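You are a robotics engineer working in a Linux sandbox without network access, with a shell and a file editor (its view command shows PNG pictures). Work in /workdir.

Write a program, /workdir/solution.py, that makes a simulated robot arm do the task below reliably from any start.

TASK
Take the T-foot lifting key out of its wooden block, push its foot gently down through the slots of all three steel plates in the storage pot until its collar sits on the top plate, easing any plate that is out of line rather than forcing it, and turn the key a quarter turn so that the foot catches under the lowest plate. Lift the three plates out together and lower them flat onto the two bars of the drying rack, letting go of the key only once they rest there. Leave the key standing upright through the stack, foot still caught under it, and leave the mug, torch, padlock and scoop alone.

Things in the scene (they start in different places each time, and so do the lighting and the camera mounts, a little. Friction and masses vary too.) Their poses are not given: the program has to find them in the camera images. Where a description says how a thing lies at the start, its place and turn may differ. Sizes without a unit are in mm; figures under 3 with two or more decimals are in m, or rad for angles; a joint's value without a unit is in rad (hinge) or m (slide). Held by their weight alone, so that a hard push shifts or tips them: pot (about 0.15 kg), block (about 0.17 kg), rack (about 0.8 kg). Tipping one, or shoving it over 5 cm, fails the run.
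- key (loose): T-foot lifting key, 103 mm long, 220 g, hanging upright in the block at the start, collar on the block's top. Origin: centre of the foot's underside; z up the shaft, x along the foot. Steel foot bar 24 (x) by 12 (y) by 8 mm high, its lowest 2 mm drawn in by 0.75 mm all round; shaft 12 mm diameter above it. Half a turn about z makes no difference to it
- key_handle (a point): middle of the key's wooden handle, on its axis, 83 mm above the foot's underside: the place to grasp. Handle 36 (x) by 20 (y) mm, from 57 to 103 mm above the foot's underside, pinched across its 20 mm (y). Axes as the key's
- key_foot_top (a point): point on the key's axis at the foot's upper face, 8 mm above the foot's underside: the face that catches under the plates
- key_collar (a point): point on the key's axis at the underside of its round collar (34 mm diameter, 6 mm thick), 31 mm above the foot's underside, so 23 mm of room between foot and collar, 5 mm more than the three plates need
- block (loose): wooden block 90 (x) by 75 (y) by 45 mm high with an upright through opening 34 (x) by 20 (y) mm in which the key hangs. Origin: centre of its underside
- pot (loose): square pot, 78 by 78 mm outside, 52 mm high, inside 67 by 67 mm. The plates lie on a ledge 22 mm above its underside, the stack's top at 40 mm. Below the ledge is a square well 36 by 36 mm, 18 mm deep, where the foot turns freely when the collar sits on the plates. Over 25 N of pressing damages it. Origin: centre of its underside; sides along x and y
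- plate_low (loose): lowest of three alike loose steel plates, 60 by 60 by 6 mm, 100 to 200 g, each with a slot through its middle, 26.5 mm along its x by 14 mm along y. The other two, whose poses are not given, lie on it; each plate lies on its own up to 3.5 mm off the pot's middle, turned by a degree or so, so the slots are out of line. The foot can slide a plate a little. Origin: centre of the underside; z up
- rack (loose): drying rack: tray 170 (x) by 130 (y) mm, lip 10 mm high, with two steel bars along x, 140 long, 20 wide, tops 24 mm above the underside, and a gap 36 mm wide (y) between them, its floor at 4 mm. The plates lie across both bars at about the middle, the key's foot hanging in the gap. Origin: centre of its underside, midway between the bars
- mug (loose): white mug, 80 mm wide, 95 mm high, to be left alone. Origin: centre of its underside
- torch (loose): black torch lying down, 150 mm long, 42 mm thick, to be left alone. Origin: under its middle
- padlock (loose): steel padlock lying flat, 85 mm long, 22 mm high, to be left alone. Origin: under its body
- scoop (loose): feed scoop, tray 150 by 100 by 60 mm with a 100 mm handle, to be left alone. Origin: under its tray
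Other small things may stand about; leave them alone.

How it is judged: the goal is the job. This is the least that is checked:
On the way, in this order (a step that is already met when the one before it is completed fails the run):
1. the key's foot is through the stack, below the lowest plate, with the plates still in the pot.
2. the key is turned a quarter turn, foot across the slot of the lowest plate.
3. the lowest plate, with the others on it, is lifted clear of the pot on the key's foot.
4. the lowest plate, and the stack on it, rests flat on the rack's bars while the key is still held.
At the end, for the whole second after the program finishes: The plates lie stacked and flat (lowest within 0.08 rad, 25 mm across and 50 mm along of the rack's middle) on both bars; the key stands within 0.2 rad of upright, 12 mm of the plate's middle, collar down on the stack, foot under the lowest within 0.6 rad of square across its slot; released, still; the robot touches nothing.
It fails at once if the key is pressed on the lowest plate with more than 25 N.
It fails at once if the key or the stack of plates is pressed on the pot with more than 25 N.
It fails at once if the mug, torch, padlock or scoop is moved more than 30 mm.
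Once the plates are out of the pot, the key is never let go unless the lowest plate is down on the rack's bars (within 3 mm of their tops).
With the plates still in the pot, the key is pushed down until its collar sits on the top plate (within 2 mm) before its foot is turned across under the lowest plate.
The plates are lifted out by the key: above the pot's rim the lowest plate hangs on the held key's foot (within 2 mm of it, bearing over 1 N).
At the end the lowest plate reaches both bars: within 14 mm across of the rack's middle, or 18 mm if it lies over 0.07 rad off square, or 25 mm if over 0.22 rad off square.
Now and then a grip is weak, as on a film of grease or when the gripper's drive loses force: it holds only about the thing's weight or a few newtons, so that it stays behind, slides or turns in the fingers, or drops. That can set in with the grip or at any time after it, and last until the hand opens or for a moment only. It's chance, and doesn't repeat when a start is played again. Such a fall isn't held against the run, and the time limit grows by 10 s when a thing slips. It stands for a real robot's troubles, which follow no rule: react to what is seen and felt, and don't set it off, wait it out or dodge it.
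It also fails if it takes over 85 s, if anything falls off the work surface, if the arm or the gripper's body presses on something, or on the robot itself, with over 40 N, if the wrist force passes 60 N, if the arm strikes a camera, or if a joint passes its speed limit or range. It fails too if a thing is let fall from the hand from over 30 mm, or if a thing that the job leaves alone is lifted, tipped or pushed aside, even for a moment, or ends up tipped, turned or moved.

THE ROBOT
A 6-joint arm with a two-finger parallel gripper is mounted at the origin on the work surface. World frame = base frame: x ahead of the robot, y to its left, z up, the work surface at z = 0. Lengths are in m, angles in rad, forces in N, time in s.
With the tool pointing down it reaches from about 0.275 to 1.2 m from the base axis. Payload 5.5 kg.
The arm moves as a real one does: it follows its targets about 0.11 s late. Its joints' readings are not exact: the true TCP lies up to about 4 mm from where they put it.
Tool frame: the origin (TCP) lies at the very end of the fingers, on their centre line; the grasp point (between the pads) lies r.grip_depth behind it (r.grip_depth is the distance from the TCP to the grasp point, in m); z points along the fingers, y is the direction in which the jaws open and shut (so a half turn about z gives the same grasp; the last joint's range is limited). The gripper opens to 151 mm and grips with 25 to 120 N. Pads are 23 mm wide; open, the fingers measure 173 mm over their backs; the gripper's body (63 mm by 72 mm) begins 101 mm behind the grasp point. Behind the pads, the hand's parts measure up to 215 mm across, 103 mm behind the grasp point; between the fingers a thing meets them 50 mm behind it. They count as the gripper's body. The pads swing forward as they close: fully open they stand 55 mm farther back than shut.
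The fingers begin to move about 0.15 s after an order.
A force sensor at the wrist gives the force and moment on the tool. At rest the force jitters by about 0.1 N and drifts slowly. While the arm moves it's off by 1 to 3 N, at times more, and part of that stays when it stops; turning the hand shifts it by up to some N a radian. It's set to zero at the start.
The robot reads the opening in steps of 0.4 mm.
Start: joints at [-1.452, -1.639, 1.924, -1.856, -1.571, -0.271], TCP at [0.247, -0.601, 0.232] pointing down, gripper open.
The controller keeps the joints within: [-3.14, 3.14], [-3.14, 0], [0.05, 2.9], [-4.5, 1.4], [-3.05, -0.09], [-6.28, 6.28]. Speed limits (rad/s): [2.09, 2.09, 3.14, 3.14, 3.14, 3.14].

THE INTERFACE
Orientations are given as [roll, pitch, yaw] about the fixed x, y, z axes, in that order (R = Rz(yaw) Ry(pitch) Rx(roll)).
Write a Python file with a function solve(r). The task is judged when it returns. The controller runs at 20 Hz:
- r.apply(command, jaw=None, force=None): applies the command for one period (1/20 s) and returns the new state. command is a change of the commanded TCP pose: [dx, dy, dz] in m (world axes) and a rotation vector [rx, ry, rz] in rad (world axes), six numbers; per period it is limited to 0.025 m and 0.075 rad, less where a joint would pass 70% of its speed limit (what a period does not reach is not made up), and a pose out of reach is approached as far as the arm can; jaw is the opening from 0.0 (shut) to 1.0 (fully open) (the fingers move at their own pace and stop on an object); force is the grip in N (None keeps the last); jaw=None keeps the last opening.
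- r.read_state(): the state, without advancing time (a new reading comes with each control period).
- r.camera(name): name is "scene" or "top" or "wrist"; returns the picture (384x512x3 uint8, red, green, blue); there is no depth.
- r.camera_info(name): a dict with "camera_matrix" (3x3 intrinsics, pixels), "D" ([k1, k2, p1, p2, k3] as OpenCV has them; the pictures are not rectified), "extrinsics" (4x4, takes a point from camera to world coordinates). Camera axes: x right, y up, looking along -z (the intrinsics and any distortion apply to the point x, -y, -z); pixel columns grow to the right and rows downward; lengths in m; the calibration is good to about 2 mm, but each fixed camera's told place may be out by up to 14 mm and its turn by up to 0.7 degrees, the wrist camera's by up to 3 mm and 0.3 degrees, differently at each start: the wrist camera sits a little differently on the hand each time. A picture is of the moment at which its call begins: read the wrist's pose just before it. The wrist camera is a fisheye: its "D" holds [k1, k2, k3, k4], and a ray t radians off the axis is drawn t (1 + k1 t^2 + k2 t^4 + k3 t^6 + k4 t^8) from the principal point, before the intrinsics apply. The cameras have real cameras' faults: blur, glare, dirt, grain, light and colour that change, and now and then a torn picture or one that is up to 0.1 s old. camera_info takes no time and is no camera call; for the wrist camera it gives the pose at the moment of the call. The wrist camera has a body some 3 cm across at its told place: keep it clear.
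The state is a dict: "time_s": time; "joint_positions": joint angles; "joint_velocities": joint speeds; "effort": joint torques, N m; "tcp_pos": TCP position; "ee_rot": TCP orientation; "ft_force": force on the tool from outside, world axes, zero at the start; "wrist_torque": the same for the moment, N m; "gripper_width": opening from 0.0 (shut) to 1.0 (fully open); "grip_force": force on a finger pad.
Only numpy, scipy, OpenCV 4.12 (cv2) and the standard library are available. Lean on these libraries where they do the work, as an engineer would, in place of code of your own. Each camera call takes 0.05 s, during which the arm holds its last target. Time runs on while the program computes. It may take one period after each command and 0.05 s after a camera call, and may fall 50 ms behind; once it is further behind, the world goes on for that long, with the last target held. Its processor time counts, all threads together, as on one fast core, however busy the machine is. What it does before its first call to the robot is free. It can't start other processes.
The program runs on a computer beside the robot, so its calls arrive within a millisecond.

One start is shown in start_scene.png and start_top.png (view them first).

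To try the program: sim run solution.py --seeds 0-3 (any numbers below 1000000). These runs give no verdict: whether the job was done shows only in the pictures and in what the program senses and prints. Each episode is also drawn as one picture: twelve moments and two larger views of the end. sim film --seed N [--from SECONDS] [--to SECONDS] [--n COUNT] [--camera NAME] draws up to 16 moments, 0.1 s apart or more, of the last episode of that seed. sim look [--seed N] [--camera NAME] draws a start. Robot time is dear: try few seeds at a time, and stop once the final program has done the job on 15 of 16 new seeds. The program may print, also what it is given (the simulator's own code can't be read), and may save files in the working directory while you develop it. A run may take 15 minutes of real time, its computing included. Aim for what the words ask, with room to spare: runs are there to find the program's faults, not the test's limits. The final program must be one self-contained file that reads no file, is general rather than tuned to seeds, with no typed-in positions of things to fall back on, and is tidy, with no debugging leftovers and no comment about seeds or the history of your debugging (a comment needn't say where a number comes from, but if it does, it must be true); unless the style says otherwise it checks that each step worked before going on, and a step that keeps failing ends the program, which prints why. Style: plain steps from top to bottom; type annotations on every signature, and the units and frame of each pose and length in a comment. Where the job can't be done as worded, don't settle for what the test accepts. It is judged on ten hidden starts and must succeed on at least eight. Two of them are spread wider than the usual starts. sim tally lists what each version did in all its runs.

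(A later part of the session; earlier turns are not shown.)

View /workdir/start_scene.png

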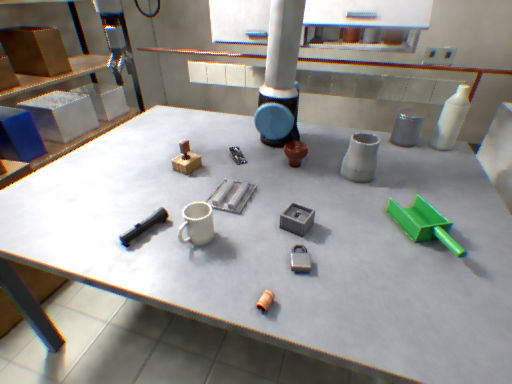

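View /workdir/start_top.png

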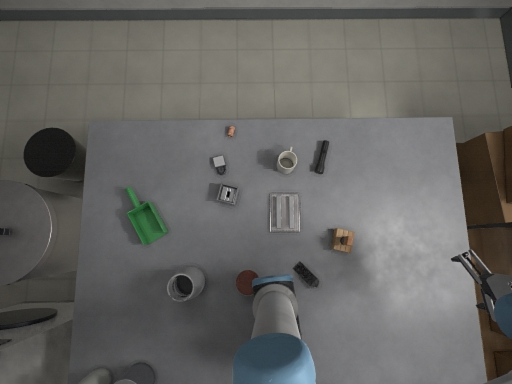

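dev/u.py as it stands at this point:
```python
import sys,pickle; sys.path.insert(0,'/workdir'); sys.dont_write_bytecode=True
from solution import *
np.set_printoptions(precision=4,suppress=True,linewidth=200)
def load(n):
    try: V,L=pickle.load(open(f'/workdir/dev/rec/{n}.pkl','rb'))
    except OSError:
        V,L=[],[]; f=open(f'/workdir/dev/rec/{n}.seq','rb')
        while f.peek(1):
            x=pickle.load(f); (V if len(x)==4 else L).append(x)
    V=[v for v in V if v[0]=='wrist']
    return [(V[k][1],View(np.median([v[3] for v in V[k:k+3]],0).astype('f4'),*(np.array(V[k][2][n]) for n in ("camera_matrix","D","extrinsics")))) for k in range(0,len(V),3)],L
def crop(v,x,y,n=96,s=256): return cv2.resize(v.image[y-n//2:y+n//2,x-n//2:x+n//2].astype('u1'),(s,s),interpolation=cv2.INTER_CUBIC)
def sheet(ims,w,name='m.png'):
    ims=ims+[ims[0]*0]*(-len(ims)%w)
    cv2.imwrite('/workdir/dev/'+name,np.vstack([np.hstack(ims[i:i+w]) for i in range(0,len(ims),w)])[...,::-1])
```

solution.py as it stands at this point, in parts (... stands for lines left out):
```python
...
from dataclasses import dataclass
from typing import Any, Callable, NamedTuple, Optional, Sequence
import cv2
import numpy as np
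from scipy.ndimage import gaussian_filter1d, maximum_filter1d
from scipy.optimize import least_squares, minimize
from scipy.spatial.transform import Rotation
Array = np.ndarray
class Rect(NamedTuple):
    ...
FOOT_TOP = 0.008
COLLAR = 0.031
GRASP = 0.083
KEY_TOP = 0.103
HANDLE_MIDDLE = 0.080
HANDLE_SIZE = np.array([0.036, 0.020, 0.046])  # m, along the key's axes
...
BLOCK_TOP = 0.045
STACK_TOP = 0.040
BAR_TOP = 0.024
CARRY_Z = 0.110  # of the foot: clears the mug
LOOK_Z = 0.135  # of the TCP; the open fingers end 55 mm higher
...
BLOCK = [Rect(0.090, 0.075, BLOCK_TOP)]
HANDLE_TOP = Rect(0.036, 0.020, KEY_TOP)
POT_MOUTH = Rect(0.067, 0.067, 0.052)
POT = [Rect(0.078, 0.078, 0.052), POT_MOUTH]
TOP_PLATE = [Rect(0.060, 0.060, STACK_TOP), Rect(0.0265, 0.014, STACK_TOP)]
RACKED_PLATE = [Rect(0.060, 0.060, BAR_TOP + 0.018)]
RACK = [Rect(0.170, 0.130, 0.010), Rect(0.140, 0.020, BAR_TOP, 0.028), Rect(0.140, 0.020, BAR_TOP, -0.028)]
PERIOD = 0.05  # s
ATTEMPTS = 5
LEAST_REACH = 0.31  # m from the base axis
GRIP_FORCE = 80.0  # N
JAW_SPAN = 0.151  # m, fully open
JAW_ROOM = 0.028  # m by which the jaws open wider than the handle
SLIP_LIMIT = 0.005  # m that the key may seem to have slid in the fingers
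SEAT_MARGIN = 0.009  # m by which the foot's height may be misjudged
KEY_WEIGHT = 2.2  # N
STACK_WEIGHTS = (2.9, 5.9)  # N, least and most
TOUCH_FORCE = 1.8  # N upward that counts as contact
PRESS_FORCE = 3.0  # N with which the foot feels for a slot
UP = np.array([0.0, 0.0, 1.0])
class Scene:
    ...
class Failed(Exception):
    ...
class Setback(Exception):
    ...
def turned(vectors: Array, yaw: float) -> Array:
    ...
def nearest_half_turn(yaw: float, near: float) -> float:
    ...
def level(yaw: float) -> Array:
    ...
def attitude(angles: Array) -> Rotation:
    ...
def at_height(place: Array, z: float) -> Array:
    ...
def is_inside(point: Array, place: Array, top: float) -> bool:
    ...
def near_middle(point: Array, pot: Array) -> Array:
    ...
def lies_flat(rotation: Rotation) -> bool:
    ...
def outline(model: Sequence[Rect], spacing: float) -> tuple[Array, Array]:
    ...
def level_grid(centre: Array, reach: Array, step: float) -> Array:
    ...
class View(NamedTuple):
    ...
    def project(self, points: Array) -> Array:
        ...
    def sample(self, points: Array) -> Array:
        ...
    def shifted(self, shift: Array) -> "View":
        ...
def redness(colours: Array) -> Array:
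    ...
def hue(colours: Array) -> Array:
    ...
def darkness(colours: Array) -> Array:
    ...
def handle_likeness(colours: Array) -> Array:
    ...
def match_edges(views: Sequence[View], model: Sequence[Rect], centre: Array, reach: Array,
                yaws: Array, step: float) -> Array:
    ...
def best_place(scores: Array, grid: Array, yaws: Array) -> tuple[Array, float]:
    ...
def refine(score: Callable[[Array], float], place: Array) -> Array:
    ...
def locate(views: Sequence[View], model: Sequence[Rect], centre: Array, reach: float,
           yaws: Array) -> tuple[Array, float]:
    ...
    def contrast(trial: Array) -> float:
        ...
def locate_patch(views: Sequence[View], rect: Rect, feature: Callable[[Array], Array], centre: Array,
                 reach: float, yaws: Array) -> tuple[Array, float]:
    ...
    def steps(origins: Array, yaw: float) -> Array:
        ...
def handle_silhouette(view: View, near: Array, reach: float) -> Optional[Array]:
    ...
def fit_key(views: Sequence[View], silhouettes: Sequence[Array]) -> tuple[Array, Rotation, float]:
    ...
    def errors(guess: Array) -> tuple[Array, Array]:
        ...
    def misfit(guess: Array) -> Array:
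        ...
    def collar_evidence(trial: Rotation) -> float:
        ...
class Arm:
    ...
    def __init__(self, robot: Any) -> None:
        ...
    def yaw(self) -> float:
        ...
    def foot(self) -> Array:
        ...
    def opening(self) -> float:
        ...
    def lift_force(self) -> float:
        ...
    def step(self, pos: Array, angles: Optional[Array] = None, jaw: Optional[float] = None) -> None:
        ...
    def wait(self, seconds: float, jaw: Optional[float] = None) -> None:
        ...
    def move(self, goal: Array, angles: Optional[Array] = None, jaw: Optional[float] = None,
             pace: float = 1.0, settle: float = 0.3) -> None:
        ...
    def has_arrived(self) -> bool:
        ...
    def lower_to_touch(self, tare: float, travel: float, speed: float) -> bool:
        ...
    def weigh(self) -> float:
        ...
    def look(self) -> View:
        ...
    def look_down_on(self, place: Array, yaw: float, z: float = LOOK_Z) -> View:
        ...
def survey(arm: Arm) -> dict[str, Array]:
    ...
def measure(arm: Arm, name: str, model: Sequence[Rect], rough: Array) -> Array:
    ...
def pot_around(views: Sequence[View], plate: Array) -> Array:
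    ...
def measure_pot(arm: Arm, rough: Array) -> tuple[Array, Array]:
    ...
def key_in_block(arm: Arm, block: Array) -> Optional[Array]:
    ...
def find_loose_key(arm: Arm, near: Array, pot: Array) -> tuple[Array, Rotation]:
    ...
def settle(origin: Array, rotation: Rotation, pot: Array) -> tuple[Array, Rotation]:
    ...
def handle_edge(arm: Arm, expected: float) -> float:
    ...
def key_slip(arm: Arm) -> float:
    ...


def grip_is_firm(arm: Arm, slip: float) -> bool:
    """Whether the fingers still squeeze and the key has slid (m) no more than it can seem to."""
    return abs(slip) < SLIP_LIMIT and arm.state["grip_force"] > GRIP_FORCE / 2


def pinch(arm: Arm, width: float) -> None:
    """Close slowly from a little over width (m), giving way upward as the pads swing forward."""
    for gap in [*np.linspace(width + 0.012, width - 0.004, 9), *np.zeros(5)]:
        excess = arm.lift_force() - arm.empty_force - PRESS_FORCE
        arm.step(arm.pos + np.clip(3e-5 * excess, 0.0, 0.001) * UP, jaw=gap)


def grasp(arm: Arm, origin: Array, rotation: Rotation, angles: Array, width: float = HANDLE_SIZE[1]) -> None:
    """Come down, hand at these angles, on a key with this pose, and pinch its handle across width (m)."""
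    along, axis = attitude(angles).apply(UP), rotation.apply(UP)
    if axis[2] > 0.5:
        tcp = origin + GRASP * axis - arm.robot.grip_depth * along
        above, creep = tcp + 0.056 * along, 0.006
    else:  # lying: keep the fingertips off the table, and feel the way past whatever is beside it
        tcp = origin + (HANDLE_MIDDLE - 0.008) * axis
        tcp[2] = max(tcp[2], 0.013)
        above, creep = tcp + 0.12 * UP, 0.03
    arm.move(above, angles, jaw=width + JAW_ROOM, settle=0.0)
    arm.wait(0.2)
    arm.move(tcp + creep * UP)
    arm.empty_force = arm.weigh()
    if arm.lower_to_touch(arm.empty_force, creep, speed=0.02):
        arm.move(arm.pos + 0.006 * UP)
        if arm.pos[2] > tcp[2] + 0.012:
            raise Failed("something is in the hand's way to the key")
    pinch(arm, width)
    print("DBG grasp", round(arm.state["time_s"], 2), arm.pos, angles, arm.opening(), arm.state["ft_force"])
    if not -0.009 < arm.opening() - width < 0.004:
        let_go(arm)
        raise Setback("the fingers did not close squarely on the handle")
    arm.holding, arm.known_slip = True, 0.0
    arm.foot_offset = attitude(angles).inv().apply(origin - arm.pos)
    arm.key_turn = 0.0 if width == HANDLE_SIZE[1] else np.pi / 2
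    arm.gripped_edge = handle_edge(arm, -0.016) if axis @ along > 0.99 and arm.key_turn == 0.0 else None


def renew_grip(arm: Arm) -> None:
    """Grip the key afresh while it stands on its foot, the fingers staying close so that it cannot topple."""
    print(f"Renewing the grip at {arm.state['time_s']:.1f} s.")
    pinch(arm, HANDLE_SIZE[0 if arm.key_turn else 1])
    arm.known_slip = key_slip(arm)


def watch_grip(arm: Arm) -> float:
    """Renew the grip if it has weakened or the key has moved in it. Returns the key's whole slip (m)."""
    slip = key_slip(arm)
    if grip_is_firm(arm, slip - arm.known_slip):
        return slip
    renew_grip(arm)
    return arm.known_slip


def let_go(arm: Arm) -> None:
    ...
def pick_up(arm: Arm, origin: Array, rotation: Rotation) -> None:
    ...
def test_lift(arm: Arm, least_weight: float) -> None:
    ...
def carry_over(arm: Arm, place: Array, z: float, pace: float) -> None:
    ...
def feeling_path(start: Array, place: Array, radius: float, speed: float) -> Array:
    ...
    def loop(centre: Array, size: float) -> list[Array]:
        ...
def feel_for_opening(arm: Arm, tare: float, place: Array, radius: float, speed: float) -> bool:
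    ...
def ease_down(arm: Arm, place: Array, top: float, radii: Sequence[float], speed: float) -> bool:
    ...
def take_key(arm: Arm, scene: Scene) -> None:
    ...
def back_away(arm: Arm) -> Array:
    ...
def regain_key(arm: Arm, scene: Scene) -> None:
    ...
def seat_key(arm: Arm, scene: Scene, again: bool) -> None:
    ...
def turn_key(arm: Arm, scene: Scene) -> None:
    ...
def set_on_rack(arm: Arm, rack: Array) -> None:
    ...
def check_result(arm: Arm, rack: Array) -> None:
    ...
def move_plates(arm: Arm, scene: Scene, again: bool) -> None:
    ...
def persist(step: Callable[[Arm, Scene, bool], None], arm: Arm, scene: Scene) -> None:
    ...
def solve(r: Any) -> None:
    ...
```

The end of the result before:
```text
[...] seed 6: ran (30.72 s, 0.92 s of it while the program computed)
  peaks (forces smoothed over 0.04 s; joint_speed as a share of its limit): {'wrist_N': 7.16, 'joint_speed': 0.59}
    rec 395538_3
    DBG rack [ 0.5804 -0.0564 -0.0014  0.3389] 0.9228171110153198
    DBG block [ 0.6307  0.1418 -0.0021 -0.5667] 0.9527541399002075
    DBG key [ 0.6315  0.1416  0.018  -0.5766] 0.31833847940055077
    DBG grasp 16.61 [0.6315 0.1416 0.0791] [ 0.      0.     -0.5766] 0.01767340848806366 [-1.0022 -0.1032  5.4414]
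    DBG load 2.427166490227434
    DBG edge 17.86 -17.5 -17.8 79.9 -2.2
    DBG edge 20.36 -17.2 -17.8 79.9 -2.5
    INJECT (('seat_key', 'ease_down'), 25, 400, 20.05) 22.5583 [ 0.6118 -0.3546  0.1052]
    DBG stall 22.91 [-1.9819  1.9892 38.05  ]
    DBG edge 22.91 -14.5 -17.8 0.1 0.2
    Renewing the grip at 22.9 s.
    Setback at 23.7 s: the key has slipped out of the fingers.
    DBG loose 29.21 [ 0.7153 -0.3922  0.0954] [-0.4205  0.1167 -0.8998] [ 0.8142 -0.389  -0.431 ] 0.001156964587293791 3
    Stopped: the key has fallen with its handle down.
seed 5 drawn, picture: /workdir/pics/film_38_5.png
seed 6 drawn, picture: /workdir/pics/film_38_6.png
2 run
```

```bash
cd /workdir; python3 - <<'E'
s=open('solution.py').read()
def rep(a,b):
    global s
    assert s.count(a)==1,a
    s=s.replace(a,b)
rep('''def pinch(arm: Arm, width: float) -> None:
    """Close slowly from a little over width (m), giving way upward as the pads swing forward."""
    for gap in [*np.linspace(width + 0.012, width - 0.004, 9), *np.zeros(5)]:''','''def pinch(arm: Arm, gaps: Array) -> None:
    """Order these openings (m), one a period, and then shut, giving way upward as the pads swing forward."""
    for gap in [*gaps, *np.zeros(6)]:''')
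rep("    pinch(arm, width)\n","    pinch(arm, np.linspace(width + 0.012, width - 0.002, 8))\n")
rep("pinch(arm, HANDLE_SIZE[0 if arm.key_turn else 1])","pinch(arm, np.full(2, HANDLE_SIZE[0 if arm.key_turn else 1] + 0.008))")
rep('''    slip = key_slip(arm)
    if grip_is_firm(arm, slip - arm.known_slip):
        return slip
''','''    if grip_is_firm(arm, 0.0):  # no time for a picture if the squeeze is gone
        slip = key_slip(arm)
        if grip_is_firm(arm, slip - arm.known_slip):
            return slip
''')
rep("the fingers staying close so that it cannot topple","opening only briefly lest it topple")
open('solution.py','w').write(s)
E
mk(){ cat solution.py dev/rec.txt dev/inj.txt > dev/run.py; echo "PLAN=$1" >> dev/run.py; }
mk "{395538:(('seat_key','ease_down'),25,400,20.05)}"
sim run dev/run.py --seeds 6 | grep -v "survey\|printed\|DBG plate"; cd dev; python3 -c "
from u import *
import glob
for f in sorted(glob.glob('rec/*')):
    V,L=load(f[4:-4]); t0=None; j=1; ev=[]
    for c,jw,s in L:
        if jw is not None:
            if jw==0 and j>0: t0=s['time_s']
            j=jw
        if j==0 and s['time_s']-t0>.45 and s['gripper_width']>.08 and not 70<s['grip_force']<86: ev.append((round(s['time_s'],2),round(s['time_s']-t0,2),round(s['grip_force'])))
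    if ev: print(f,ev[:9])
"
```

```bash
cd /workdir; cp solution.py dev/dbg.py; grep -v 'print("DBG' dev/dbg.py > solution.py; cat -n solution.py; awk 'length>120' solution.py
```

```text
seed 6: ran (45.76 s, 0.96 s of it while the program computed)
  peaks (forces smoothed over 0.04 s; joint_speed as a share of its limit): {'wrist_N': 7.82, 'joint_speed': 0.59}
    rec 395538_4
    DBG rack [ 0.5803 -0.0565 -0.0014  0.3386] 0.9223981499671936
    DBG block [ 0.6306  0.1418 -0.0022 -0.5679] 0.9525143504142761
    DBG key [ 0.6314  0.1416  0.0157 -0.6081] 0.31260796397234675
    DBG grasp 16.59 [0.6314 0.1416 0.0791] [ 0.      0.     -0.6081] 0.017319940318302387 [-0.2756  0.0755  4.5738]
    DBG load 2.3917527171931696
    DBG edge 17.84 -17.8 -17.0 50.0 -2.2
    DBG edge 20.34 -17.2 -17.0 50.0 -2.3
    INJECT (('seat_key', 'ease_down'), 25, 400, 20.05) 22.5417 [ 0.6117 -0.3546  0.1052]
    DBG stall 22.84 [-1.9861  1.9272 38.35  ]
    Renewing the grip at 22.8 s.
    DBG edge 23.24 -14.0 -17.0 81.0 -1.8
    DBG stall 24.19 [-1.9861  1.9272 34.9515]
    DBG edge 24.19 -14.0 -17.0 81.8 2.5
    DBG edge 24.94 -13.8 -17.0 81.5 1.2
    DBG edge 25.74 -14.0 -17.0 81.7 1.8
    DBG edge 26.54 -14.0 -17.0 81.5 0.7
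    DBG stall 27.29 [ 0.7952 -0.7717 32.9221]
    DBG edge 27.29 -14.0 -17.0 81.5 1.2
    DBG edge 28.04 -14.0 -17.0 81.6 1.5
    DBG stall 31.39 [ 2.0257 -1.7753 16.1061]
    DBG edge 31.39 -14.2 -17.0 82.0 3.8
    DBG load 6.5648517718609005
    DBG edge 35.64 -14.2 -17.0 81.4 -6.5
    DBG edge 37.99 -13.5 -17.0 81.5 -5.9
    DBG collar [ 0.5803 -0.0565  0.0176] -5.94335859294325 7.797338146943387
    DBG final [-0.0003 -0.0006  0.0205] 0.76221017821477 [ 0.0001  0.002  -0.0001] 0.8754538297653198 0.017966951752514004
    Done: the plates lie on the rack with the key standing through them.
seed 6 drawn, picture: /workdir/pics/film_39_6.png
1 run
rec/360499_0.pkl [(19.09, 2.0, 15), (19.14, 2.05, 11), (19.19, 2.1, 10), (19.24, 2.15, 9), (19.29, 2.2, 10), (19.34, 2.25, 0), (27.71, 0.45, 88), (27.76, 0.5, 88), (27.81, 0.55, 18)]
rec/371909_3.seq [(26.35, 0.5, 62), (26.4, 0.55, 23), (26.45, 0.6, 20), (26.5, 0.65, 19), (26.55, 0.7, 19), (26.6, 0.75, 19), (26.65, 0.8, 19), (26.7, 0.85, 19), (26.75, 0.9, 19)]
rec/377387_0.seq [(57.92, 0.85, 62), (57.98, 0.9, 17), (58.02, 0.95, 86), (59.23, 2.15, 86)]
rec/395538_4.seq [(16.84, 0.5, 50), (16.89, 0.55, 50), (16.94, 0.6, 50), (16.99, 0.65, 50), (17.04, 0.7, 50), (17.09, 0.75, 50), (17.14, 0.8, 50), (17.19, 0.85, 50), (17.24, 0.9, 50)]
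```

```text
     1	"""Lift three slotted plates out of their pot with a T-foot key and set them on the drying rack.
     2	
     3	Lengths are in m, angles in rad, forces in N and times in s. Positions are in the world frame
     4	unless a comment says otherwise. A "place" is [x, y, z, yaw] of a thing's origin, world frame.
     5	The "hand frame" is the tool frame turned over about its x, so that z runs from the TCP to the wrist;
     6	"angles" are its [roll, pitch, yaw] in the world frame.
     7	"""
     8	from dataclasses import dataclass
     9	from typing import Any, Callable, NamedTuple, Optional, Sequence
    10	
    11	import cv2
    12	import numpy as np
    13	from scipy.ndimage import gaussian_filter1d, maximum_filter1d
    14	from scipy.optimize import least_squares, minimize
    15	from scipy.spatial.transform import Rotation
    16	
    17	Array = np.ndarray
    18	
    19	
    20	class Rect(NamedTuple):
    21	    """A level rectangular edge of a thing: sides along x and y, and middle (m, thing's frame)."""
    22	    length: float
    23	    width: float
    24	    z: float
    25	    y: float = 0.0
    26	
    27	
    28	# Heights on the key (m, above the underside of its foot).
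    29	FOOT_TOP = 0.008
    30	COLLAR = 0.031
    31	GRASP = 0.083
    32	KEY_TOP = 0.103
    33	HANDLE_MIDDLE = 0.080
    34	HANDLE_SIZE = np.array([0.036, 0.020, 0.046])  # m, along the key's axes
    35	
    36	# Heights in the scene (m, world z).
    37	BLOCK_TOP = 0.045
    38	STACK_TOP = 0.040
    39	BAR_TOP = 0.024
    40	CARRY_Z = 0.110  # of the foot: clears the mug
    41	LOOK_Z = 0.135  # of the TCP; the open fingers end 55 mm higher
    42	
    43	# Edges that the camera looks for (m, each thing's own frame).
    44	BLOCK = [Rect(0.090, 0.075, BLOCK_TOP)]
    45	HANDLE_TOP = Rect(0.036, 0.020, KEY_TOP)
    46	POT_MOUTH = Rect(0.067, 0.067, 0.052)
    47	POT = [Rect(0.078, 0.078, 0.052), POT_MOUTH]
    48	TOP_PLATE = [Rect(0.060, 0.060, STACK_TOP), Rect(0.0265, 0.014, STACK_TOP)]
    49	RACKED_PLATE = [Rect(0.060, 0.060, BAR_TOP + 0.018)]
    50	RACK = [Rect(0.170, 0.130, 0.010), Rect(0.140, 0.020, BAR_TOP, 0.028), Rect(0.140, 0.020, BAR_TOP, -0.028)]
    51	
    52	PERIOD = 0.05  # s
    53	ATTEMPTS = 5
    54	LEAST_REACH = 0.31  # m from the base axis
    55	GRIP_FORCE = 80.0  # N
    56	JAW_SPAN = 0.151  # m, fully open
    57	JAW_ROOM = 0.028  # m by which the jaws open wider than the handle
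    58	SLIP_LIMIT = 0.005  # m that the key may seem to have slid in the fingers
    59	SEAT_MARGIN = 0.009  # m by which the foot's height may be misjudged
    60	KEY_WEIGHT = 2.2  # N
    61	STACK_WEIGHTS = (2.9, 5.9)  # N, least and most
    62	TOUCH_FORCE = 1.8  # N upward that counts as contact
    63	PRESS_FORCE = 3.0  # N with which the foot feels for a slot
    64	UP = np.array([0.0, 0.0, 1.0])
    65	
    66	
    67	@dataclass
    68	class Scene:
    69	    """The latest measured places."""
    70	    block: Array
    71	    pot: Array
    72	    top_plate: Array
    73	    rack: Array
    74	
    75	
    76	class Failed(Exception):
    77	    """A step cannot be done; the message says why."""
    78	
    79	
    80	class Setback(Exception):
    81	    """A step went wrong in a way that a fresh grip on the key may cure."""
    82	
    83	
    84	# ---------------------------------------------------------------- geometry
    85	
    86	def turned(vectors: Array, yaw: float) -> Array:
    87	    """Vectors (..., 3) turned by yaw about z."""
    88	    c, s = np.cos(yaw), np.sin(yaw)
    89	    return np.asarray(vectors) @ np.array([[c, s, 0.0], [-s, c, 0.0], [0.0, 0.0, 1.0]])
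    90	
    91	
    92	def nearest_half_turn(yaw: float, near: float) -> float:
    93	    """yaw plus the number of half turns that brings it closest to near."""
    94	    return yaw + np.pi * round((near - yaw) / np.pi)
    95	
    96	
    97	def level(yaw: float) -> Array:
    98	    """Angles of the hand pointing straight down."""
    99	    return np.array([0.0, 0.0, yaw])
   100	
   101	
   102	def attitude(angles: Array) -> Rotation:
   103	    """The rotation from the hand frame to the world frame."""
   104	    return Rotation.from_euler("xyz", angles)
   105	
   106	
   107	def at_height(place: Array, z: float) -> Array:
   108	    """The point at world height z over a place or point."""
   109	    return np.array([place[0], place[1], z])
   110	
   111	
   112	def is_inside(point: Array, place: Array, top: float) -> bool:
   113	    """Whether a point lies at about the middle of a place and below world height top."""
   114	    return bool(np.linalg.norm(point[:2] - place[:2]) < 0.016 and point[2] < top)
   115	
   116	
   117	def near_middle(point: Array, pot: Array) -> Array:
   118	    """The closest point at the same height about which the foot has room to turn in the pot's well."""
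   119	    offset = np.clip(turned(point - pot[:3], -pot[3]), -0.0025, 0.0025)  # pot's frame
   120	    return at_height(pot[:3] + turned(offset, pot[3]), point[2])
   121	
   122	
   123	def lies_flat(rotation: Rotation) -> bool:
   124	    """Whether a key with this attitude has a broad side of its handle up."""
   125	    return bool(abs(rotation.apply([0.0, 1.0, 0.0])[2]) > 0.75)
   126	
   127	
   128	def outline(model: Sequence[Rect], spacing: float) -> tuple[Array, Array]:
   129	    """Points on a model's edges, corners left out, and their outward normals (thing's frame)."""
   130	    points, normals = [], []
   131	    for rect in model:
   132	        half = np.array([rect.length, rect.width]) / 2
   133	        for normal in np.array([[1.0, 0.0], [-1.0, 0.0], [0.0, 1.0], [0.0, -1.0]]):
   134	            along = half * abs(normal[::-1])
   135	            for share in np.linspace(-0.8, 0.8, max(12, int(2 * along.sum() / spacing))):
   136	                points.append([*(half * normal + share * along + [0.0, rect.y]), rect.z])
   137	                normals.append([*normal, 0.0])
   138	    return np.array(points), np.array(normals)
   139	
   140	
   141	def level_grid(centre: Array, reach: Array, step: float) -> Array:
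   142	    """World points (nx, ny, 3) on a level grid that reaches [x, y] either side of centre."""
   143	    xs, ys = (c + step * np.arange(-n, n + 1) for c, n in zip(centre, np.rint(reach / step)))
   144	    return np.stack(np.meshgrid(xs, ys, [centre[2]], indexing="ij"), -1)[:, :, 0]
   145	
   146	
   147	# ---------------------------------------------------------------- vision
   148	
   149	class View(NamedTuple):
   150	    """A wrist camera picture (float RGB) with its lens and its pose (4x4, camera to world, m)."""
   151	    image: Array
   152	    matrix: Array
   153	    distortion: Array
   154	    pose: Array
   155	
   156	    def project(self, points: Array) -> Array:
   157	        """Pixels (..., 2) at which the fisheye draws world points (..., 3)."""
   158	        local = (points - self.pose[:3, 3]) @ self.pose[:3, :3] * [1, -1, -1]
   159	        radius = np.hypot(local[..., :1], local[..., 1:2]) + 1e-12
   160	        angle = np.arctan2(radius, local[..., 2:])
   161	        drawn = angle * np.polyval([*self.distortion[::-1], 1.0], angle ** 2)
   162	        return local[..., :2] / radius * drawn * self.matrix.diagonal()[:2] + self.matrix[:2, 2]
   163	
   164	    def sample(self, points: Array) -> Array:
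   165	        """Colours (n, m, 3) seen at world points (n, m, 3)."""
   166	        pixels = self.project(points).astype(np.float32)
   167	        return cv2.remap(self.image, pixels, None, cv2.INTER_CUBIC, borderMode=cv2.BORDER_REPLICATE).clip(0)
   168	
   169	    def shifted(self, shift: Array) -> "View":
   170	        """The same view with the camera's position corrected by shift (m, world axes)."""
   171	        pose = self.pose.copy()
   172	        pose[:3, 3] += shift
   173	        return self._replace(pose=pose)
   174	
   175	
   176	def redness(colours: Array) -> Array:
   177	    """About 0 for grey things, 0.1 for the block's wood and 0.2 for the handle's."""
   178	    return (colours[..., 0] - colours[..., 1]) / (colours[..., 0] + colours[..., 1] + 20)
   179	
   180	
   181	def hue(colours: Array) -> Array:
   182	    """Hue (rad), rising from red to yellow."""
   183	    red, green, blue = np.moveaxis(colours, -1, 0)
   184	    return np.arctan2(np.sqrt(3) * (green - blue), 2 * red - green - blue)
   185	
   186	
   187	def darkness(colours: Array) -> Array:
   188	    return -np.log(colours.mean(-1) + 10)
   189	
   190	
   191	def handle_likeness(colours: Array) -> Array:
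   192	    """About 1 higher on the handle than on the block or on steel: redder, or at least less yellow if it glares."""
   193	    red = redness(colours)
   194	    return 5 * red + 4 * np.clip(0.6 - hue(colours), 0.0, 0.3) * np.clip(red / 0.05, 0.0, 1.0)
   195	
   196	
   197	def match_edges(views: Sequence[View], model: Sequence[Rect], centre: Array, reach: Array,
   198	                yaws: Array, step: float) -> Array:
   199	    """Scores (yaw, x, y), at most 1, of a model's edges at each point of a level grid."""
   200	    rim = int(max(np.hypot(rect.length, rect.width) for rect in model) / 2 / step) + 2
   201	    grid = level_grid(centre, step * (np.rint(reach / step) + rim), step)
   202	    scores = np.zeros((len(yaws), *grid.shape[:2]), np.float32)
   203	    for z in {rect.z for rect in model}:
   204	        # Edge direction in a plan view at this height, as cosine and sine of twice its angle.
   205	        direction = np.zeros((2, *grid.shape[:2]), np.float32)
   206	        for view in views:
   207	            plan = cv2.GaussianBlur(np.log(view.sample(grid + z * UP) + 20), (0, 0), 0.6)
   208	            gx, gy = cv2.Sobel(plan, -1, 0, 1, scale=1 / 8), cv2.Sobel(plan, -1, 1, 0, scale=1 / 8)
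   209	            xx, yy, xy = (cv2.GaussianBlur(g.mean(2), (0, 0), 0.8) for g in (gx * gx, gy * gy, gx * gy))
   210	            direction += np.array([xx - yy, 2 * xy]) / (xx + yy + 0.02 ** 2)
   211	        points, normals = outline([rect for rect in model if rect.z == z], step)
   212	        for score, yaw in zip(scores, yaws):
   213	            kernel = np.zeros((2 * rim + 1, 2 * rim + 1), np.float32)
   214	            cells = np.rint(turned(points, yaw) / step).astype(int) + rim
   215	            np.add.at(kernel, (cells[:, 0], cells[:, 1]), 2 * abs(normals[:, 0]) - 1)
   216	            along = direction[0] * float(np.cos(2 * yaw)) + direction[1] * float(np.sin(2 * yaw))
   217	            score += cv2.filter2D(along, -1, kernel)
   218	    return scores[:, rim:-rim, rim:-rim] / (len(views) * len(outline(model, step)[0]))
   219	
   220	
   221	def best_place(scores: Array, grid: Array, yaws: Array) -> tuple[Array, float]:
   222	    """The place with the highest score, and that score."""
   223	    k, i, j = np.unravel_index(scores.argmax(), scores.shape)
   224	    return np.array([*grid[i, j], yaws[k]]), float(scores[k, i, j])
   225	
   226	
   227	def refine(score: Callable[[Array], float], place: Array) -> Array:
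   228	    """The place nearby with the highest score. Its z is left free, to take up errors of scale."""
   229	    unit = np.array([0.001, 0.001, 0.004, 0.02])
   230	    options = {"initial_simplex": np.vstack([np.zeros(4), np.eye(4)]) - 0.2, "xatol": 0.03, "fatol": 0.01}
   231	    best = minimize(lambda change: -score(place + change * unit), np.zeros(4), method="Nelder-Mead", options=options)
   232	    return place + best.x * unit
   233	
   234	
   235	def locate(views: Sequence[View], model: Sequence[Rect], centre: Array, reach: float,
   236	           yaws: Array) -> tuple[Array, float]:
   237	    """The place, within reach of centre, of a model seen from close by, and its score."""
   238	    step, box = 0.001, np.full(2, reach)
   239	    place, score = best_place(match_edges(views, model, centre, box, yaws, step), level_grid(centre, box, step), yaws)
   240	    points, normals = outline(model, 0.003)
   241	    sides = np.stack([points - step * normals, points + step * normals])
   242	
   243	    def contrast(trial: Array) -> float:
   244	        inner, outer = np.hstack([view.sample(turned(sides, trial[3]) + trial[:3]) for view in views])
   245	        return np.sqrt(abs(inner - outer).mean(-1) + 2).mean()
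   246	
   247	    return refine(contrast, place), score
   248	
   249	
   250	def locate_patch(views: Sequence[View], rect: Rect, feature: Callable[[Array], Array], centre: Array,
   251	                 reach: float, yaws: Array) -> tuple[Array, float]:
   252	    """The place of a rectangle with more of a feature inside than outside, and the step at its faintest side."""
   253	    points, normals = outline([rect], np.inf)
   254	    sides = np.stack([points - 0.0012 * normals, points + 0.0012 * normals])
   255	
   256	    def steps(origins: Array, yaw: float) -> Array:
   257	        """The step, from -1 to 1, across each of the four sides for each of the origins (n, 3)."""
   258	        spots = turned(sides, yaw).reshape(-1, 3) + origins[:, None]
   259	        values = np.mean([feature(view.sample(spots)) for view in views], 0).reshape(len(origins), 2, 4, -1)
   260	        return np.tanh(values[:, 0] - values[:, 1]).mean(-1)
   261	
   262	    grid = level_grid(centre, np.full(2, reach), 0.001)
   263	    scores = np.array([np.sort(steps(grid.reshape(-1, 3), yaw)) @ [3, 2, 1, 1] for yaw in yaws])
   264	    place = best_place(scores.reshape(-1, *grid.shape[:2]), grid, yaws)[0]
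   265	    place = refine(lambda trial: steps(trial[None, :3], trial[3]).sum(), place)
   266	    return place, float(steps(place[None, :3], place[3]).min())
   267	
   268	
   269	def handle_silhouette(view: View, near: Array, reach: float) -> Optional[Array]:
   270	    """The outline (n, 3) of the handle-like patch closest to near, cast on the level plane through near."""
   271	    step, least_area, most_area = 0.001, 450, 3600  # m; cells
   272	    grid = level_grid(near, np.full(2, reach), step)
   273	    colours = cv2.GaussianBlur(view.sample(grid), (0, 0), 1.0)
   274	    disc = cv2.getStructuringElement(cv2.MORPH_ELLIPSE, (7, 7))
   275	    wood = cv2.morphologyEx((redness(colours) > 0.06).astype(np.uint8), cv2.MORPH_OPEN, disc)
   276	    # A patch too large to be the handle is the block: keep only what is less yellow than most of it.
   277	    _, labels, stats, _ = cv2.connectedComponentsWithStats(wood)
   278	    for label in 1 + np.flatnonzero(stats[1:, cv2.CC_STAT_AREA] > most_area):
   279	        hues = hue(colours[labels == label])
   280	        low, usual = np.percentile(hues, [10, 60])
   281	        wood[labels == label] = hues < usual - max(0.05, (usual - low) / 2)
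   282	    contours, _ = cv2.findContours(cv2.morphologyEx(wood, cv2.MORPH_OPEN, disc), cv2.RETR_EXTERNAL,
   283	                                   cv2.CHAIN_APPROX_NONE)
   284	    patches = [grid[c[:, 0, 1], c[:, 0, 0]] for c in contours if least_area < cv2.contourArea(c) < most_area]
< truncated lines 285-616 >
...6	    arm.key_turn = 0.0 if width == HANDLE_SIZE[1] else np.pi / 2
   617	    arm.gripped_edge = handle_edge(arm, -0.016) if axis @ along > 0.99 and arm.key_turn == 0.0 else None
   618	
   619	
   620	def renew_grip(arm: Arm) -> None:
   621	    """Grip the key afresh while it stands on its foot, opening only briefly lest it topple."""
   622	    print(f"Renewing the grip at {arm.state['time_s']:.1f} s.")
   623	    pinch(arm, np.full(2, HANDLE_SIZE[0 if arm.key_turn else 1] + 0.008))
   624	    arm.known_slip = key_slip(arm)
   625	
   626	
   627	def watch_grip(arm: Arm) -> float:
   628	    """Renew the grip if it has weakened or the key has moved in it. Returns the key's whole slip (m)."""
   629	    if grip_is_firm(arm, 0.0):  # no time for a picture if the squeeze is gone
   630	        slip = key_slip(arm)
   631	        if grip_is_firm(arm, slip - arm.known_slip):
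   632	            return slip
   633	    renew_grip(arm)
   634	    return arm.known_slip
   635	
   636	
   637	def let_go(arm: Arm) -> None:
   638	    """Open the fingers and draw them back off the handle."""
   639	    arm.holding = False
   640	    arm.wait(0.5, jaw=max(arm.opening(), HANDLE_SIZE[1]) + JAW_ROOM)
   641	    arm.move(arm.pos + 0.065 * attitude(arm.angles).apply(UP), settle=0.0)
   642	
   643	
   644	def pick_up(arm: Arm, origin: Array, rotation: Rotation) -> None:
   645	    """Grasp a key with this pose as nearly along its shaft as the hand can, and turn it upright."""
   646	    rise = rotation.apply(UP)[2]
   647	    if rise < -0.4:
   648	        raise Failed("the key has fallen with its handle down")
   649	    flat = lies_flat(rotation)  # then only the narrow sides can be pinched
   650	    choices = [(rotation * attitude(level(turn - flat * np.pi / 2))).as_euler("ZXY") for turn in (0.0, np.pi)]
   651	    if abs(choices[0][2]) > 0.5:  # keep the camera on the upper side
   652	        yaw, roll, pitch = min(choices, key=lambda choice: choice[2])
   653	    else:
   654	        yaw, roll, pitch = min(choices, key=lambda choice: abs(choice[0] - arm.yaw))
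   655	    for limit in (0.8, 0.65, 0.5):
   656	        slant = np.clip(pitch, -limit, limit)
   657	        hand = Rotation.from_euler("ZXY", [yaw, roll, slant])
   658	        wrist = origin + GRASP * rotation.apply(UP) + 0.35 * hand.apply(UP)
   659	        if np.linalg.norm(wrist[:2]) > LEAST_REACH:
   660	            break
   661	    grasp(arm, origin, rotation, hand.as_euler("xyz"), HANDLE_SIZE[0 if flat else 1])
   662	    upright = np.array([0.0, slant - pitch, nearest_half_turn(yaw, arm.yaw)])
   663	    if rise < 0.5:
   664	        arm.move(at_height(arm.foot(), CARRY_Z), settle=0.0)
   665	    arm.move(arm.foot() + 0.003 * UP, upright, pace=1.0 if rise < 0.5 else 0.6)
   666	
   667	
   668	def test_lift(arm: Arm, least_weight: float) -> None:
   669	    """Raise the key a little; unless it brings its load (N) and stays firm, set it down and let go."""
   670	    arm.move(arm.foot() + 0.012 * UP, pace=0.35)
   671	    load = arm.empty_force - arm.weigh()
   672	    if load < 0.7 * least_weight or not grip_is_firm(arm, key_slip(arm)):
   673	        arm.lower_to_touch(arm.empty_force - TOUCH_FORCE / 2, 0.014, speed=0.012)
   674	        let_go(arm)
   675	        raise Setback("the key does not come up firmly with its load")
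   676	
   677	
   678	def carry_over(arm: Arm, place: Array, z: float, pace: float) -> None:
   679	    """Carry the key over a place, its foot along the place's x, and bring the foot down to world height z."""
   680	    pitch = arm.angles[1]
   681	    yaw = nearest_half_turn(place[3] - arm.key_turn, arm.yaw)
   682	    if abs(pitch) > 0.3:  # a slanted hand must lean away from the robot's base
   683	        outward = np.arctan2(place[1], place[0])
   684	        yaw = nearest_half_turn(yaw, outward + np.copysign(np.pi, arm.yaw - outward) * (pitch < 0))
   685	    arm.move(at_height(arm.foot(), CARRY_Z), pace=pace, settle=0.0)
   686	    arm.move(at_height(place, CARRY_Z), np.array([0.0, pitch, yaw]), pace=pace, settle=0.0)
   687	    slip = key_slip(arm)
   688	    arm.move(at_height(place, z + slip if slip > SLIP_LIMIT else z), pace=pace)
   689	
   690	
   691	# ---------------------------------------------------------------- feeling for an opening
   692	
   693	def feeling_path(start: Array, place: Array, radius: float, speed: float) -> Array:
   694	    """World points, one a period, along which the foot feels for an opening near a place.
   695	
   696	    The small loop about start frees a foot whose drawn-in tip is in the opening already. The wide
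   697	    loop about the place's middle then passes wherever else the opening can be.
   698	    """
   699	    def loop(centre: Array, size: float) -> list[Array]:
   700	        bearings = np.arctan2(-local[1], -local[0]) + np.linspace(0, 2 * np.pi, 25)
   701	        return [centre, *(centre + size * np.column_stack([np.cos(bearings), np.sin(bearings)])), centre]
   702	
   703	    local = turned(start - place[:3], -place[3])[:2]  # place's frame
   704	    bound = radius + 0.0012  # any farther would shove the pot
   705	    corners = np.array([local, *np.clip(loop(local, 0.0016) + loop(np.zeros(2), radius), -bound, bound)])
   706	    along = np.r_[0.0, np.linalg.norm(np.diff(corners, axis=0), axis=1).cumsum()]
   707	    stops = np.arange(0.0, along[-1], speed * PERIOD)
   708	    path = np.column_stack([*(np.interp(stops, along, axis) for axis in corners.T), 0 * stops])
   709	    return turned(path, place[3]) + place[:3]
   710	
   711	
   712	def feel_for_opening(arm: Arm, tare: float, place: Array, radius: float, speed: float) -> bool:
   713	    """Slide the foot about, pressing lightly, until it sinks; False if it never does."""
   714	    sunk = arm.foot()[2] - 0.0012
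   715	    for count, point in enumerate(feeling_path(arm.foot(), place, radius, speed), 1):
   716	        if count % 13 == 0:
   717	            watch_grip(arm)
   718	        give = np.clip(1.5e-5 * (arm.lift_force() - tare - PRESS_FORCE), -1e-4, 3e-4)
   719	        arm.step(arm.pos + at_height(point - arm.foot(), give))
   720	        while arm.lift_force() - tare < PRESS_FORCE / 3 and arm.foot()[2] > sunk:
   721	            arm.step(arm.pos - 0.0002 * UP)
   722	        if arm.foot()[2] <= sunk:
   723	            return True
   724	    return False
   725	
   726	
   727	def ease_down(arm: Arm, place: Array, top: float, radii: Sequence[float], speed: float) -> bool:
   728	    """Lower the key through the openings at a place; True once its collar sits at world height top."""
   729	    seated = top - COLLAR  # world z of the foot
   730	    tare = arm.weigh()
   731	    misses = 0
   732	    for _ in range(10):
   733	        touched = arm.lower_to_touch(tare, arm.foot()[2] - seated + SEAT_MARGIN, speed)
   734	        slip = watch_grip(arm)
   735	        foot_z = arm.foot()[2] - slip
   736	        if foot_z < seated + SEAT_MARGIN:
   737	            if touched and grip_is_firm(arm, slip):
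   738	                return True
   739	            let_go(arm)
   740	            raise Setback("the key hangs on its collar, but the grip has given way")
   741	        if not feel_for_opening(arm, tare, place, radii[misses], 1.5 * speed):
   742	            misses += 1
   743	            if misses == len(radii):
   744	                break
   745	            if foot_z < top - 0.004:  # the key may be swivelling in a weak grip
   746	                renew_grip(arm)
   747	    return False
   748	
   749	
   750	# ---------------------------------------------------------------- the steps of the job
   751	
   752	def take_key(arm: Arm, scene: Scene) -> None:
   753	    """Grasp the key in its block and check that it comes up."""
   754	    scene.block = measure(arm, "block", BLOCK, scene.block)
   755	    key = key_in_block(arm, scene.block)
   756	    if key is None:
   757	        raise Failed("cannot see the key in its block")
   758	    grasp(arm, key[:3], attitude(level(key[3])), level(key[3]))
   759	    test_lift(arm, KEY_WEIGHT)
   760	
   761	
   762	def back_away(arm: Arm) -> Array:
   763	    """Raise the empty hand clear of the key, and return the world point at which its foot was last held."""
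   764	    last_held = arm.foot()
   765	    arm.move(at_height(arm.pos, max(arm.pos[2], 0.17)), jaw=0.06, settle=0.0)
   766	    return last_held
   767	
   768	
   769	def regain_key(arm: Arm, scene: Scene) -> None:
   770	    """After a setback, grip the key anew if it stands in the plates; otherwise get it back into its block."""
   771	    if not arm.holding:
   772	        last_held = back_away(arm)
   773	        if np.linalg.norm(last_held[:2] - scene.block[:2]) < 0.16:  # it may have fallen into or against the block
   774	            scene.block = measure(arm, "block", BLOCK, scene.block)
   775	            if key_in_block(arm, scene.block) is not None:
   776	                return
   777	        origin, rotation = find_loose_key(arm, last_held, scene.pot)
   778	        pick_up(arm, origin, rotation)
   779	        if is_inside(origin, scene.pot, STACK_TOP):
   780	            return
   781	    if not is_inside(arm.foot(), scene.block, BLOCK_TOP - 0.01):
   782	        carry_over(arm, scene.block, BLOCK_TOP + 0.010, pace=1.0)
   783	    if not ease_down(arm, scene.block, BLOCK_TOP, (0.006, 0.011), speed=0.012):
   784	        raise Failed("the key does not go back into its block")
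   785	    let_go(arm)
   786	    scene.top_plate = measure(arm, "top plate", TOP_PLATE, scene.top_plate)
   787	    scene.pot = pot_around([arm.look()], scene.top_plate)
   788	
   789	
   790	def seat_key(arm: Arm, scene: Scene, again: bool) -> None:
   791	    """Bring the key down through the three slots until its collar sits on the top plate."""
   792	    if again:
   793	        regain_key(arm, scene)
   794	    if not arm.holding:
   795	        take_key(arm, scene)
   796	        carry_over(arm, scene.top_plate, STACK_TOP + 0.006, pace=1.0)
   797	    if not ease_down(arm, scene.pot, STACK_TOP, (0.0030, 0.0042, 0.0055), speed=0.006):
   798	        raise Setback("the foot finds no way through the plates")
   799	
   800	
   801	def turn_key(arm: Arm, scene: Scene) -> None:
   802	    """Turn the foot across the slots, with the collar just off the plates and the foot clear of the well's walls."""
   803	    yaw = nearest_half_turn(scene.top_plate[3] + np.pi / 2, arm.yaw)
   804	    if abs(yaw - arm.yaw) > 1.2:  # either way will do: take the one toward the rack's direction
   805	        way = np.sign(nearest_half_turn(scene.rack[3], arm.yaw) - arm.yaw)
   806	        yaw = nearest_half_turn(yaw, arm.yaw + way)
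   807	    arm.move(arm.foot() + 0.0008 * UP, settle=0.0)
   808	    arm.move(near_middle(arm.foot(), scene.pot), pace=0.3, settle=0.0)
   809	    arm.move(arm.foot(), level(yaw), pace=0.8)
   810	
   811	
   812	def set_on_rack(arm: Arm, rack: Array) -> None:
   813	    """Lower the stack onto the bars and the collar onto the stack, and only then let go."""
   814	    carry_over(arm, rack, BAR_TOP - FOOT_TOP + 0.011, pace=0.75)
   815	    hanging = arm.weigh()
   816	    arm.lower_to_touch(min(hanging + STACK_WEIGHTS[1], arm.empty_force), 0.026, speed=0.006)
   817	    if arm.weigh() - hanging < 0.8 * STACK_WEIGHTS[0] and arm.lift_force() < arm.empty_force - KEY_WEIGHT - 1.0:
   818	        raise Failed("the plates do not come to rest on the bars")
   819	    let_go(arm)
   820	
   821	
   822	def check_result(arm: Arm, rack: Array) -> None:
   823	    """See that the stack is centred on the rack with the key upright in it; square the key if it is askew."""
   824	    foot = at_height(rack, RACKED_PLATE[0].z - COLLAR)
   825	    yaws = rack[3] + np.linspace(-0.8, 0.8, 25)
   826	    for _ in range(3):
   827	        view = arm.look_down_on(rack, arm.yaw)
   828	        key, key_score = locate_patch([view], HANDLE_TOP, handle_likeness, foot, 0.012, yaws[::2])
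   829	        plate, plate_score = locate([view], RACKED_PLATE, rack[:3], 0.015, yaws)
   830	        offset = turned(plate[:3] - rack[:3], -rack[3])  # rack's frame
   831	        if key_score < 0.08 or np.linalg.norm(key[:2] - plate[:2]) > 0.011:
   832	            raise Setback("the key does not stand upright in the middle of the stack")
   833	        if plate_score < 0.5 or abs(offset[1]) > 0.012:
   834	            raise Setback("the stack does not lie in the middle of the rack")
   835	        if abs(key[3] - plate[3]) < 0.25:
   836	            return
   837	        yaw = nearest_half_turn(key[3], arm.yaw)
   838	        grasp(arm, at_height(key, foot[2]), attitude(level(yaw)), level(yaw))
   839	        arm.move(arm.foot() + 0.002 * UP, settle=0.0)
   840	        arm.move(arm.foot(), level(nearest_half_turn(plate[3], yaw)))
   841	        arm.lower_to_touch(arm.weigh(), 0.004, speed=0.006)
   842	        let_go(arm)
   843	    raise Failed("the foot will not stay square across the slots")
   844	
   845	
   846	def move_plates(arm: Arm, scene: Scene, again: bool) -> None:
   847	    """Catch the foot under the plates, lift them out of the pot and leave them on the rack."""
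   848	    if again:
   849	        origin, rotation = find_loose_key(arm, back_away(arm), scene.pot)
   850	        if np.linalg.norm(origin[:2] - scene.rack[:2]) < 0.16:  # the fall may have shifted the rack
   851	            scene.rack = measure(arm, "rack", RACK, scene.rack)
   852	        pick_up(arm, origin, rotation)
   853	    if is_inside(arm.foot(), scene.pot, STACK_TOP - COLLAR + 2 * SEAT_MARGIN):
   854	        turn_key(arm, scene)
   855	        arm.empty_force = arm.weigh() + KEY_WEIGHT
   856	        test_lift(arm, KEY_WEIGHT + STACK_WEIGHTS[0])
   857	    set_on_rack(arm, scene.rack)
   858	    check_result(arm, scene.rack)
   859	
   860	
   861	def persist(step: Callable[[Arm, Scene, bool], None], arm: Arm, scene: Scene) -> None:
   862	    """Do a step, and again after each setback, a few times at most."""
   863	    for attempt in range(ATTEMPTS):
   864	        try:
   865	            step(arm, scene, attempt > 0)
   866	            return
   867	        except Setback as trouble:
   868	            print(f"Setback at {arm.state['time_s']:.1f} s: {trouble}.")
   869	    raise Failed(f"{step.__name__} went wrong {ATTEMPTS} times")
   870	
   871	
   872	def solve(r: Any) -> None:
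   873	    cv2.setNumThreads(1)
   874	    arm = Arm(r)
   875	    try:
   876	        rough = survey(arm)
   877	        pot, top_plate = measure_pot(arm, rough["pot"])
   878	        rack = measure(arm, "rack", RACK, rough["rack"])
   879	        scene = Scene(rough["block"], pot, top_plate, rack)
   880	        persist(seat_key, arm, scene)
   881	        persist(move_plates, arm, scene)
   882	        print("Done: the plates lie on the rack with the key standing through them.")
   883	    except Failed as reason:
   884	        print(f"Stopped: {reason}.")
```

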